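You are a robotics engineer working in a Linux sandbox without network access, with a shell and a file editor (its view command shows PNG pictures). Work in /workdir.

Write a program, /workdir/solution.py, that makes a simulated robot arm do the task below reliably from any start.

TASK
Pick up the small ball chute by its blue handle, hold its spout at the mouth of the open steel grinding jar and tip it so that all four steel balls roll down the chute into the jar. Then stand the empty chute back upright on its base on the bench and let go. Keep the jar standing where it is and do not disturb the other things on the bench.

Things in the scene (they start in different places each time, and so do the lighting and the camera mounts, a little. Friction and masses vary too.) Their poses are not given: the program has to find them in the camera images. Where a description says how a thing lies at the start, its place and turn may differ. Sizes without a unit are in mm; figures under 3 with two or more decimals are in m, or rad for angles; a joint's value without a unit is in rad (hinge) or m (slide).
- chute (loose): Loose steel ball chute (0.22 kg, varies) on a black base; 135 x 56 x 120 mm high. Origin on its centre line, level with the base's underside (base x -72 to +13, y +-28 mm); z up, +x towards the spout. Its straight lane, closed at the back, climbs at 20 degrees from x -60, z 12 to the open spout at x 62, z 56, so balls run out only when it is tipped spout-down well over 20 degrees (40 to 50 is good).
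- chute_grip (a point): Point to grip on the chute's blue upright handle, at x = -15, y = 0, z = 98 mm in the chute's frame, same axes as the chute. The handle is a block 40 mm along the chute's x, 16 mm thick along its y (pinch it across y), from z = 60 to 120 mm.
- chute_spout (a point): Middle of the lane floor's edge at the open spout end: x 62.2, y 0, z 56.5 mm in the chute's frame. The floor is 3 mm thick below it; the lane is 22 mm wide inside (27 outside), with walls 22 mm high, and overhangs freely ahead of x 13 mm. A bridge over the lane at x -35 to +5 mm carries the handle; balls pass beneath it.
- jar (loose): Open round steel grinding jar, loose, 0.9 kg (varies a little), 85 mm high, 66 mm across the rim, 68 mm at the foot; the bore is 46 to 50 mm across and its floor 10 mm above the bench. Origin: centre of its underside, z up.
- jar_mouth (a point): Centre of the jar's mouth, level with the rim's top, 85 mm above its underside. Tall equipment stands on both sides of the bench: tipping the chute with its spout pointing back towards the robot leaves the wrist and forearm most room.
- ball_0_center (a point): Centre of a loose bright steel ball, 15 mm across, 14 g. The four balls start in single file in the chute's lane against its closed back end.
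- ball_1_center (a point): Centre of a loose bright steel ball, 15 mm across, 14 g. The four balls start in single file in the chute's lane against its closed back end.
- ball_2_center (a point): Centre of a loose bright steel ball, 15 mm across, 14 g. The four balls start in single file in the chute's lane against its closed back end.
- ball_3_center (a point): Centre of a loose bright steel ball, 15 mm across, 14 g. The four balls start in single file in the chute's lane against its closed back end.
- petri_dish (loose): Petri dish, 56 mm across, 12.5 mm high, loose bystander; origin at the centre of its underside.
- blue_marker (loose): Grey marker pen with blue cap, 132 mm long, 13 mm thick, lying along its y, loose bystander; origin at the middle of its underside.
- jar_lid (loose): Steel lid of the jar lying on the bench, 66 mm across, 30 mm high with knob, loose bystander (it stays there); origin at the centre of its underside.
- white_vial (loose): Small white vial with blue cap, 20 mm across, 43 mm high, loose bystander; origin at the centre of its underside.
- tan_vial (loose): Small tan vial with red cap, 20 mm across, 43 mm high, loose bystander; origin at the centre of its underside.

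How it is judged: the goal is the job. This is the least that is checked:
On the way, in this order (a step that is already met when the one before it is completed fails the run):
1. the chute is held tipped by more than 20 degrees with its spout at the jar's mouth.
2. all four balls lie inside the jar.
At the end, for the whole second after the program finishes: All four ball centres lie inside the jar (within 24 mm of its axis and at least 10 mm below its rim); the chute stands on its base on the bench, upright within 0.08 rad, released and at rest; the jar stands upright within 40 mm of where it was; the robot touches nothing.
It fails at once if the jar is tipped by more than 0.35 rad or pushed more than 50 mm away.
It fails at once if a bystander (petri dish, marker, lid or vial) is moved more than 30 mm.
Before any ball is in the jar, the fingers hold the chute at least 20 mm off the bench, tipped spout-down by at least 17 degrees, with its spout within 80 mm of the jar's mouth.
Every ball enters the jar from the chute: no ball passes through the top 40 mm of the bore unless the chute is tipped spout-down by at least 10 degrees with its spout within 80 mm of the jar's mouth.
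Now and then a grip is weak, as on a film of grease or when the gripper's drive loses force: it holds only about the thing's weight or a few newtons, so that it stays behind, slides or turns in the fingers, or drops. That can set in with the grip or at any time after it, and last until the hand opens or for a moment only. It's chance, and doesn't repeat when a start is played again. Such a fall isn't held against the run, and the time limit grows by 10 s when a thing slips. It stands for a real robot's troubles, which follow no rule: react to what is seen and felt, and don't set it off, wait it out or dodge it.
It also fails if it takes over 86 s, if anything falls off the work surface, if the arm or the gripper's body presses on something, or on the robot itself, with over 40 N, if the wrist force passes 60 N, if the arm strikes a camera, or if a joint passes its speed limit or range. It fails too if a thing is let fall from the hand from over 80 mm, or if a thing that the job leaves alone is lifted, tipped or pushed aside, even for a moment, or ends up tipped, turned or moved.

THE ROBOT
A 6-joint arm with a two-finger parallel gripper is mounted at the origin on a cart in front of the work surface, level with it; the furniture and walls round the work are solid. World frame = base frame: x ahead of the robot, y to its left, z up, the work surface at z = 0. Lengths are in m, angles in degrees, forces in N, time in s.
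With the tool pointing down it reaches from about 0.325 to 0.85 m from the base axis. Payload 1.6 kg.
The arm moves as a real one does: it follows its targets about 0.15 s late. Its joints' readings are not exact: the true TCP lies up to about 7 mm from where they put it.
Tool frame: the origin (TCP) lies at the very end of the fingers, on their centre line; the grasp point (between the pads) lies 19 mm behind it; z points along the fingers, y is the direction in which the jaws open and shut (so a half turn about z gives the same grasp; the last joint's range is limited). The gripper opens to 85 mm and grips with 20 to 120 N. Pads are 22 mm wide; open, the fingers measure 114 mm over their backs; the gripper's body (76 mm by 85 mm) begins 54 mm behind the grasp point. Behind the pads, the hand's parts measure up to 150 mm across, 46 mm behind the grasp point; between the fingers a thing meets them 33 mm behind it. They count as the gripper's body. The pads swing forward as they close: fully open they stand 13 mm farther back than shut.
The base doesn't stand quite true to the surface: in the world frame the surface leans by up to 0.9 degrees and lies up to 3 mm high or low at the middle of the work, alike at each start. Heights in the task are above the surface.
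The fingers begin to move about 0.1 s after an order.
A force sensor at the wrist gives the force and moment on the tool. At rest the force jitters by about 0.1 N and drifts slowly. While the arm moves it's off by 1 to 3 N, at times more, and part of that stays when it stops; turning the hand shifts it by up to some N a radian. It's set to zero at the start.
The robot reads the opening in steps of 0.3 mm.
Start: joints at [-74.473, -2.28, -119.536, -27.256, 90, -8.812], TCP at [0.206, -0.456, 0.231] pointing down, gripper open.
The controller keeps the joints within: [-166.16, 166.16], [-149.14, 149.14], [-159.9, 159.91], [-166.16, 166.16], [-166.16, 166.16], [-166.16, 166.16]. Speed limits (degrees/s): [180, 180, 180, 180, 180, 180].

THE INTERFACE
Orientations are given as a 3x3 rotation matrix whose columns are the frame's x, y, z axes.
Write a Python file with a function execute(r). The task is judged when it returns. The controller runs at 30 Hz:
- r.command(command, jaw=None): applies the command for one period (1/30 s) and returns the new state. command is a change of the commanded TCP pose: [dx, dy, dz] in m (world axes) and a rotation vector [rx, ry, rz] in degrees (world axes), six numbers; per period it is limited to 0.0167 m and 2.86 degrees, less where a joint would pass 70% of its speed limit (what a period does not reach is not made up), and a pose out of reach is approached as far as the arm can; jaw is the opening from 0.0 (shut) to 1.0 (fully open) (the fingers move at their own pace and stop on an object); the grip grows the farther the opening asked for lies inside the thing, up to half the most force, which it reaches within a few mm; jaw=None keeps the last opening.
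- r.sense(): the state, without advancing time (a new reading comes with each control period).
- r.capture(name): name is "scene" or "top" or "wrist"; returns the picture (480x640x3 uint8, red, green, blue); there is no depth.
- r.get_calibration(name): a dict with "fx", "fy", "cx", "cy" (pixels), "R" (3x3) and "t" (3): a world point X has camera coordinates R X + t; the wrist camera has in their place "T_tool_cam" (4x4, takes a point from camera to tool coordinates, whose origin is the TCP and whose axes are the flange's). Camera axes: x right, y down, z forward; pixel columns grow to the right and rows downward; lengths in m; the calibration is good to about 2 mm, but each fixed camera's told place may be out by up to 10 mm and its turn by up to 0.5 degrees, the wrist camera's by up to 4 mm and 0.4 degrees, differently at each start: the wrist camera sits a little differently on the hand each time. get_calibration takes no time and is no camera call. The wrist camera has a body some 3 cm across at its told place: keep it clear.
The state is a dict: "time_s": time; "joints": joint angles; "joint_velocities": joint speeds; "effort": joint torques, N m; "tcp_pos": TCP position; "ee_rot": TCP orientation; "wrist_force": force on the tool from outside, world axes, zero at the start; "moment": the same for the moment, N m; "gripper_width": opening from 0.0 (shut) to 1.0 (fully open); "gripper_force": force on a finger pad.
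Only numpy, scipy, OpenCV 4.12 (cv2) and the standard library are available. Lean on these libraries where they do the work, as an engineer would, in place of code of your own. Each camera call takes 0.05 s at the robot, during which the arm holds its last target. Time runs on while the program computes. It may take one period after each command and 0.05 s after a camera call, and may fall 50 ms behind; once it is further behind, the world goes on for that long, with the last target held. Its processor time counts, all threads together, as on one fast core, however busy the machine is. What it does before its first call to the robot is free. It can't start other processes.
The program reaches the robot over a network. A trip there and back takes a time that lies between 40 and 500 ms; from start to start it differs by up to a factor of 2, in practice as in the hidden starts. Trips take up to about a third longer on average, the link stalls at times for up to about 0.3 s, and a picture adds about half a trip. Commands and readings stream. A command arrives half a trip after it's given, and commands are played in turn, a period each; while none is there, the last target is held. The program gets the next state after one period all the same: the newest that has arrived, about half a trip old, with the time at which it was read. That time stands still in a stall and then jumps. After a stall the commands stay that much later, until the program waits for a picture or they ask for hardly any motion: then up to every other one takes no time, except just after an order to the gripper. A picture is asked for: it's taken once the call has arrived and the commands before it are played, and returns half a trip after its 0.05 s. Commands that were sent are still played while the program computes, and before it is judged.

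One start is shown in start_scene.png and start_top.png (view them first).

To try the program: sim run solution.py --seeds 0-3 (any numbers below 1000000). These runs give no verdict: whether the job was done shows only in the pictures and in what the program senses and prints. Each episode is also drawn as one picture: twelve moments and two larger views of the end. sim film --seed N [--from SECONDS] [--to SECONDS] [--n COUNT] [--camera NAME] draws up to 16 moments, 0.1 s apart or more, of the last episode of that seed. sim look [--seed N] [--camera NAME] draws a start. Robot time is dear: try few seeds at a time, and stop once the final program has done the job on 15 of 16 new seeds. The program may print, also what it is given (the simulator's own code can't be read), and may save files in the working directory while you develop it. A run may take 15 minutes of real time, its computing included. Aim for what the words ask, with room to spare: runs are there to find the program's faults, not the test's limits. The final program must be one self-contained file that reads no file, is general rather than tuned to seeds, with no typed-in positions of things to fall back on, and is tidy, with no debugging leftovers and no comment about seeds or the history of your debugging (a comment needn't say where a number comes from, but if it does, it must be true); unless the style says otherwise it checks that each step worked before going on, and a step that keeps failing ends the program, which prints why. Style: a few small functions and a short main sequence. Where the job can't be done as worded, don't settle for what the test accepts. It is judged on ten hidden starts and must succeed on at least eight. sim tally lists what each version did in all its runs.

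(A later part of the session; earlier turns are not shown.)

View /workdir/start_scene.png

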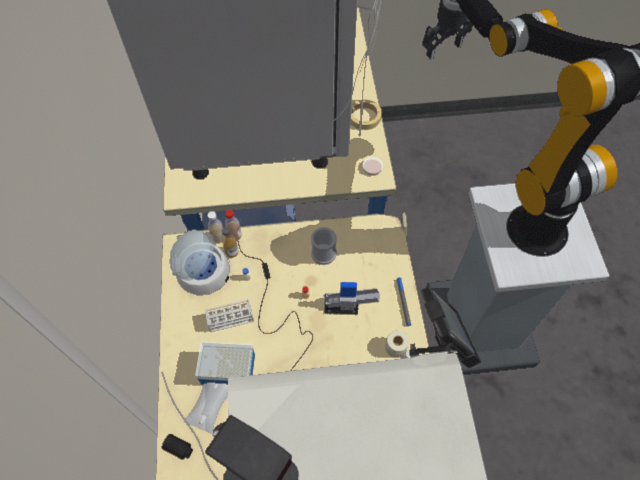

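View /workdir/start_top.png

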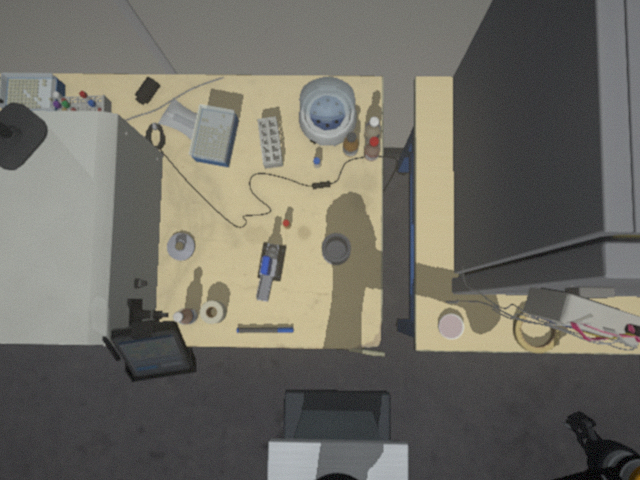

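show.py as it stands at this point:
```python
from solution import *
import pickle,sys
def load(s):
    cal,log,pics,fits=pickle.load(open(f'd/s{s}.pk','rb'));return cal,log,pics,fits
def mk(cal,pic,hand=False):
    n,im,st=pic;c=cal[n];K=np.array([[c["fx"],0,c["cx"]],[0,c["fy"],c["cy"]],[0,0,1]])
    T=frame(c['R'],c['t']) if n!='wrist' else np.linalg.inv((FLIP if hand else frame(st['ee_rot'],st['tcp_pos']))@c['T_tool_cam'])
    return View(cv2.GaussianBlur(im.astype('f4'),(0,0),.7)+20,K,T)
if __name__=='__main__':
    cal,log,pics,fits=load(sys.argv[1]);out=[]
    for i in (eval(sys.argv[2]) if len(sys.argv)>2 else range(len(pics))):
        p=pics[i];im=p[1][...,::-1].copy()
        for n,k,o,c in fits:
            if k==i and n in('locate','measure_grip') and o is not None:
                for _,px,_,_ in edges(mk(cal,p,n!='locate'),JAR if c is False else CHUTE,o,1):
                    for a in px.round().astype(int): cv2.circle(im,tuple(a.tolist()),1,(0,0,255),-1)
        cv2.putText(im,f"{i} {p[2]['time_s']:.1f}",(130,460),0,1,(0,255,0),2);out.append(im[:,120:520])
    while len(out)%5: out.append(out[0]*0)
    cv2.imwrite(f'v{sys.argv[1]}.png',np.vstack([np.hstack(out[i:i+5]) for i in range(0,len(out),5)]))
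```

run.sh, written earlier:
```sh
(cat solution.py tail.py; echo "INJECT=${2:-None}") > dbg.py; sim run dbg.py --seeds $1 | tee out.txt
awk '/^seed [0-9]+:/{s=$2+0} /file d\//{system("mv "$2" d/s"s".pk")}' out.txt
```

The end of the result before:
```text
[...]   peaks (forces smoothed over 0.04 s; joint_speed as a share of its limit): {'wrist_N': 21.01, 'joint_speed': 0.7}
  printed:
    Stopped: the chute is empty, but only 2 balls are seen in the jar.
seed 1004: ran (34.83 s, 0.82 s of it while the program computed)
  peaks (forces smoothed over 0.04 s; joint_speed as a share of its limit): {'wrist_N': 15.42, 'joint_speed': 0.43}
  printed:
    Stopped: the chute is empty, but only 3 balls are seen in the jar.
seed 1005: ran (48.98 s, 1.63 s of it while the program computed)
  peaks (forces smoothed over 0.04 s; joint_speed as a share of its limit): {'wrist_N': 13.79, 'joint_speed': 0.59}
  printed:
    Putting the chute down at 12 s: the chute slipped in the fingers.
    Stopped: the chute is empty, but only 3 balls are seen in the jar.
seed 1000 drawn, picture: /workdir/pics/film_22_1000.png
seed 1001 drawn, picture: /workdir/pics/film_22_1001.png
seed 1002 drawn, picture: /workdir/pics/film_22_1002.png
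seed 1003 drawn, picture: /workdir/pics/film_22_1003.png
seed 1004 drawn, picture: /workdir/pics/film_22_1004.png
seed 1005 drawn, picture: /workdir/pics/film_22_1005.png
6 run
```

```bash
cd /workdir; cat > ends.py <<'E'
import cv2,numpy as np,sys,glob,os
o=[]
for s in sys.argv[1:]:
    f=max(glob.glob(f'pics/film_*_{s}.png'),key=os.path.getmtime);i=cv2.imread(f)[675:,:960].copy();cv2.putText(i,s,(10,50),0,1,(0,0,255),2);o.append(i)
if len(o)%2:o.append(o[0]*0)
cv2.imwrite('m.png',np.vstack([np.hstack(o[i:i+2]) for i in range(0,len(o),2)]))
E
python3 ends.py 1000 1001 1002 1003 1004 1005
```

View /workdir/m.png

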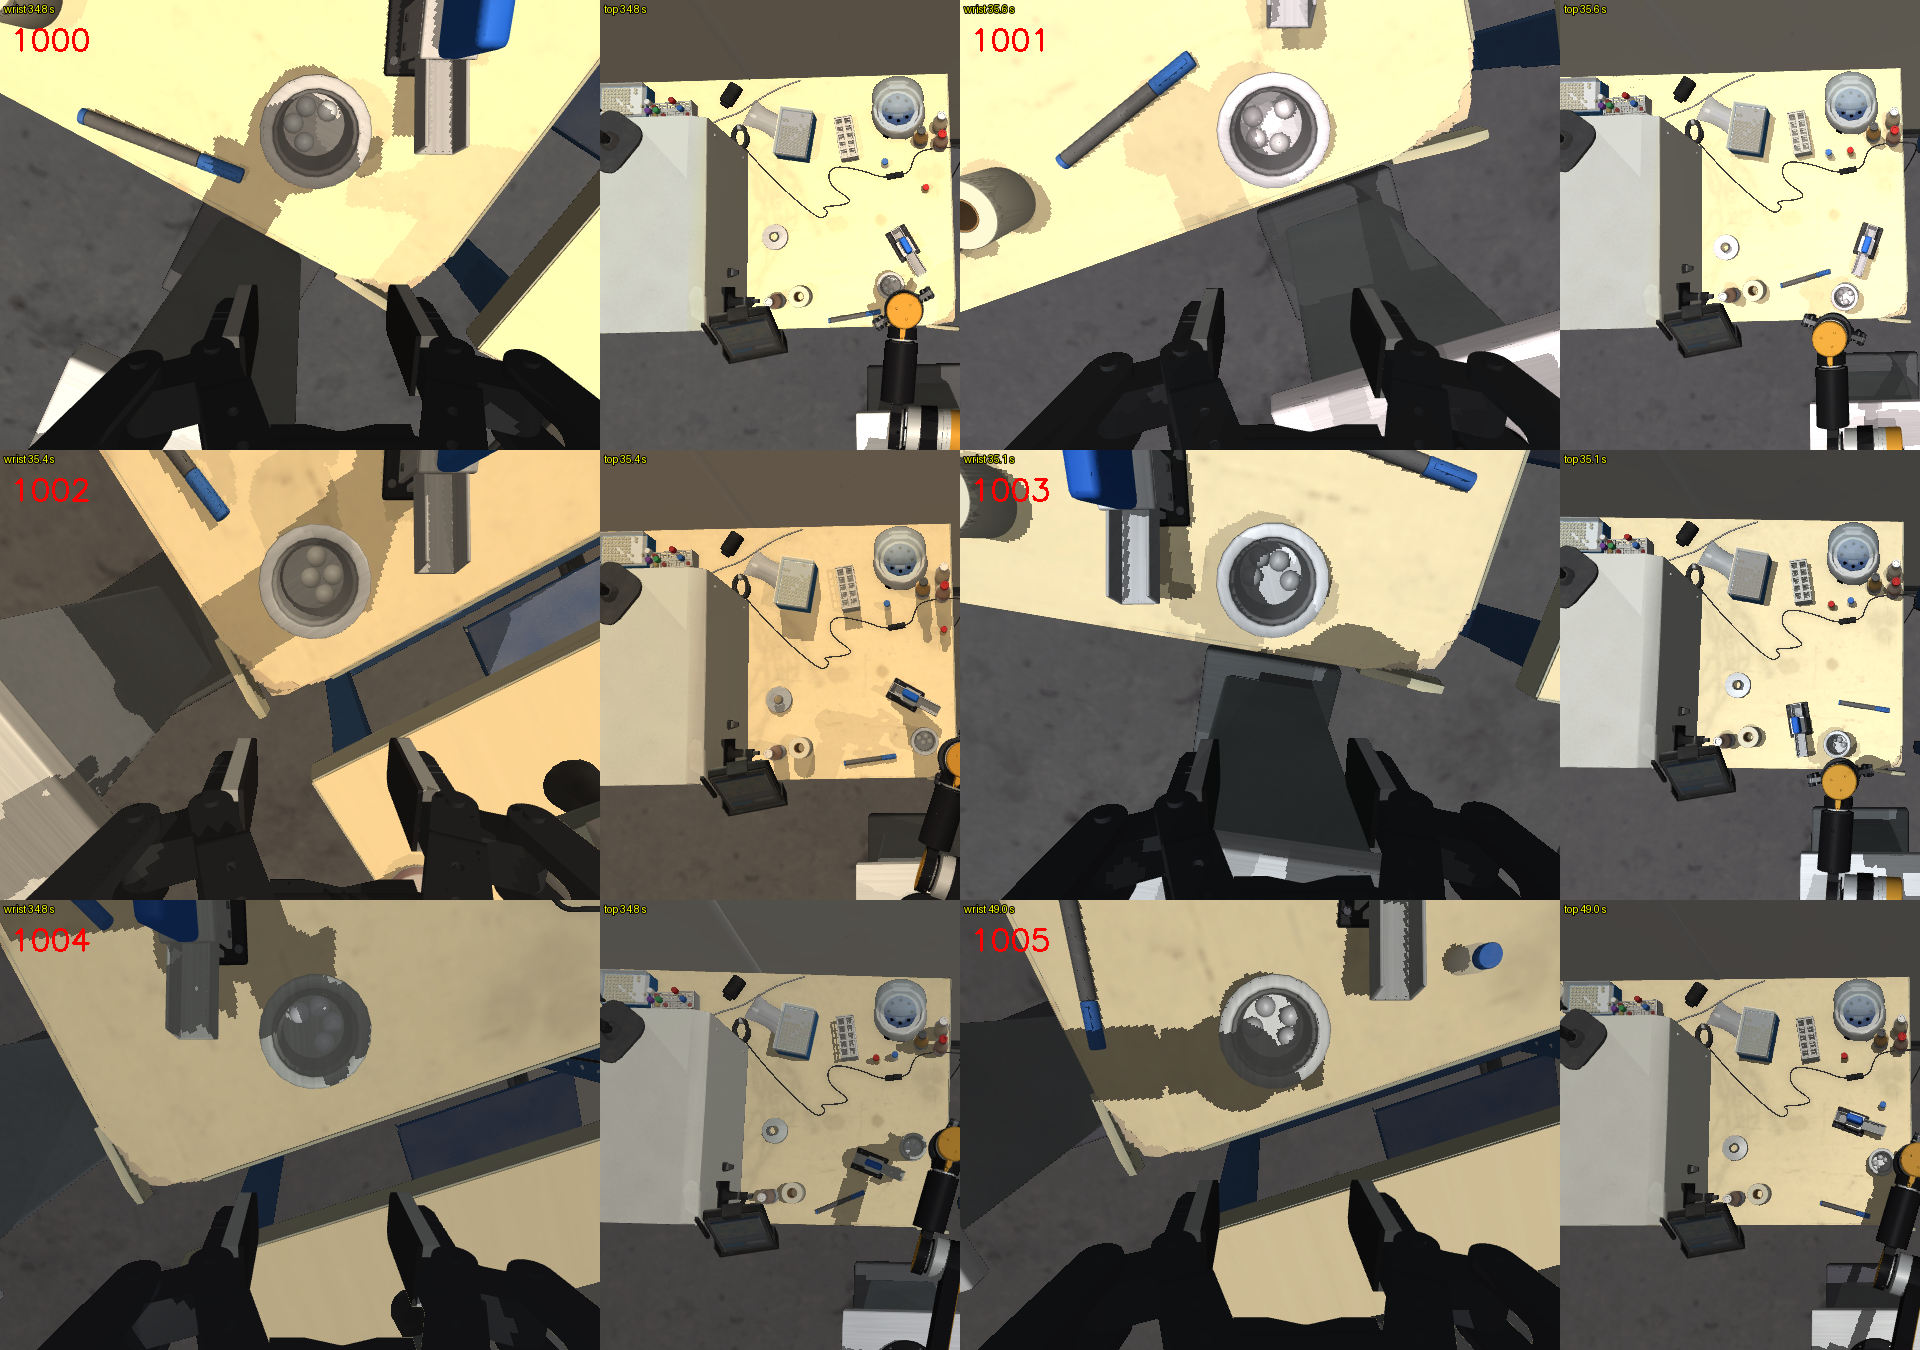

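```bash
cd /workdir; python3 - <<'E'
import cv2,numpy as np
o=[]
for s in (1003,1004,1005):
    i=cv2.imread(f'pics/film_22_{s}.png')[675+80:675+175,270:365]
    g=cv2.createCLAHE(6,(2,2)).apply(cv2.cvtColor(i,cv2.COLOR_BGR2GRAY));o.append(cv2.resize(g,None,fx=5,fy=5,interpolation=cv2.INTER_CUBIC))
cv2.imwrite('m2.png',np.hstack(o))
E
bash run.sh 1003,1004 | grep -v measure_grip; python3 - <<'E'
from show import *
np.set_printoptions(precision=2,suppress=True)
for s in (20,22,1003):
    cal,log,pics,fits=load(s)
    for x in log[::3]:
        if abs(x['joint_velocities']).max()>105: print(s,x['time_s'],x['tcp_pos'],x['joints'].round(),x['joint_velocities'].round())
E
```

View /workdir/m2.png

```text
seed 1003: ran (35.99 s, 0.93 s of it while the program computed)
  peaks (forces smoothed over 0.04 s; joint_speed as a share of its limit): {'wrist_N': 27.21, 'joint_speed': 0.7}
  printed:
    3.1 0 plan [  0.5174   0.1228  -0.     262.843    0.    ] [0.4279 0.0763] [180. -12.] 190 [1.0]
    5.1 1 locate J [0.4259 0.0651 0.0015 0.     0.    ] [1.0]
    7.6 2 locate C [  0.5182   0.1121  -0.0001 262.5293   0.2892] [0.97, 0.98]
    30.0 17 set_down [   0.457     0.1599    0.0015 -170.038     0.    ]
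    32.9 18 locate C [   0.4605    0.1619    0.0004 -169.3544    1.4067] [0.99, 1.0]
    32.9 18 count_balls 0
    34.6 19 locate J [0.4255 0.0661 0.0003 0.     0.    ] [1.0]
    34.6 19 count_balls 3
    Stopped: the chute is empty, but only 3 balls are seen in the jar.
    file d/r_738755.pk
seed 1004: ran (35.87 s, 0.91 s of it while the program computed)
  peaks (forces smoothed over 0.04 s; joint_speed as a share of its limit): {'wrist_N': 14.07, 'joint_speed': 0.43}
  printed:
    3.0 0 plan [  0.5444   0.0985  -0.     223.9484   0.    ] [ 0.557  -0.0168] [180.   0.] 250 [1.0]
    6.1 1 locate J [ 0.5631 -0.0108  0.0071  0.      0.    ] [0.95]
    8.4 2 locate C [  0.5503   0.1056   0.0051 223.934    0.7043] [0.93, 0.95]
    30.0 17 set_down [   0.5104    0.0698    0.0071 -109.987     0.    ]
    32.9 18 locate C [   0.512     0.0699    0.0063 -110.1397    0.    ] [0.98, 0.98]
    32.9 18 count_balls 0
    34.5 19 locate J [ 0.5633 -0.0109  0.007   0.      0.    ] [0.94]
    34.5 19 count_balls 3
    Stopped: the chute is empty, but only 3 balls are seen in the jar.
    file d/r_449373.pk
seed 1003 drawn, picture: /workdir/pics/film_24_1003.png
seed 1004 drawn, picture: /workdir/pics/film_24_1004.png
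2 run
20 27.475 [ 0.62 -0.05  0.16] [ -17.   27. -126.  -91.  103.  -23.] [ 13. -25.  33. 106. -27.  -0.]
20 27.5667 [ 0.62 -0.05  0.16] [ -15.   25. -122.  -81.  101.  -23.] [ 13. -18.  43. 112. -27.   2.]
20 27.6667 [ 0.63 -0.05  0.16] [ -14.   24. -118.  -69.   98.  -23.] [ 13.  -7.  53. 115. -27.   4.]
20 27.7667 [ 0.64 -0.05  0.16] [ -13.   24. -112.  -58.   95.  -22.] [ 12.   2.  62. 115. -26.   6.]
22 23.775 [ 0.57 -0.06  0.16] [ -16.   26. -134.  -99.   99.  -14.] [  9. -35.  31. 115. -17.  -0.]
22 23.8667 [ 0.58 -0.06  0.16] [ -16.   23. -130.  -88.   97.  -14.] [  9. -27.  41. 122. -17.   1.]
22 23.975 [ 0.59 -0.06  0.16] [ -15.   21. -125.  -75.   95.  -14.] [  9. -14.  51. 123. -17.   3.]
22 24.0667 [ 0.6  -0.06  0.16] [ -14.   20. -120.  -64.   94.  -13.] [  8.  -2.  58. 117. -16.   4.]
22 24.175 [ 0.61 -0.05  0.16] [ -13.   20. -114.  -52.   92.  -13.] [  7.   7.  61. 106. -13.   4.]
1003 24.1417 [0.5  0.08 0.18] [  -4.   36. -147. -136.  100.  -10.] [  7. -64.   5. 115. -13.  -2.]
1003 24.2417 [0.51 0.08 0.17] [  -3.   30. -146. -124.   98.  -10.] [  7. -61.  14. 122. -13.  -1.]
1003 24.3333 [0.52 0.08 0.17] [  -3.   25. -144. -113.   97.  -10.] [  7. -53.  22. 125. -13.  -0.]
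1003 24.4417 [0.52 0.08 0.17] [  -2.   19. -141.  -99.   96.  -10.] [  7. -41.  32. 125. -13.   0.]
1003 24.5417 [0.53 0.08 0.17] [  -1.   16. -137.  -87.   94.  -10.] [  7. -29.  41. 123. -13.   2.]
1003 31.5833 [0.45 0.16 0.13] [  10.   11. -142.  -76.   90.    0.] [  1. -50.  25. 106.   0.  -0.]
1003 31.6833 [0.45 0.16 0.14] [  10.    6. -139.  -65.   90.    0.] [  0. -40.  38. 117.   3.  -0.]
```

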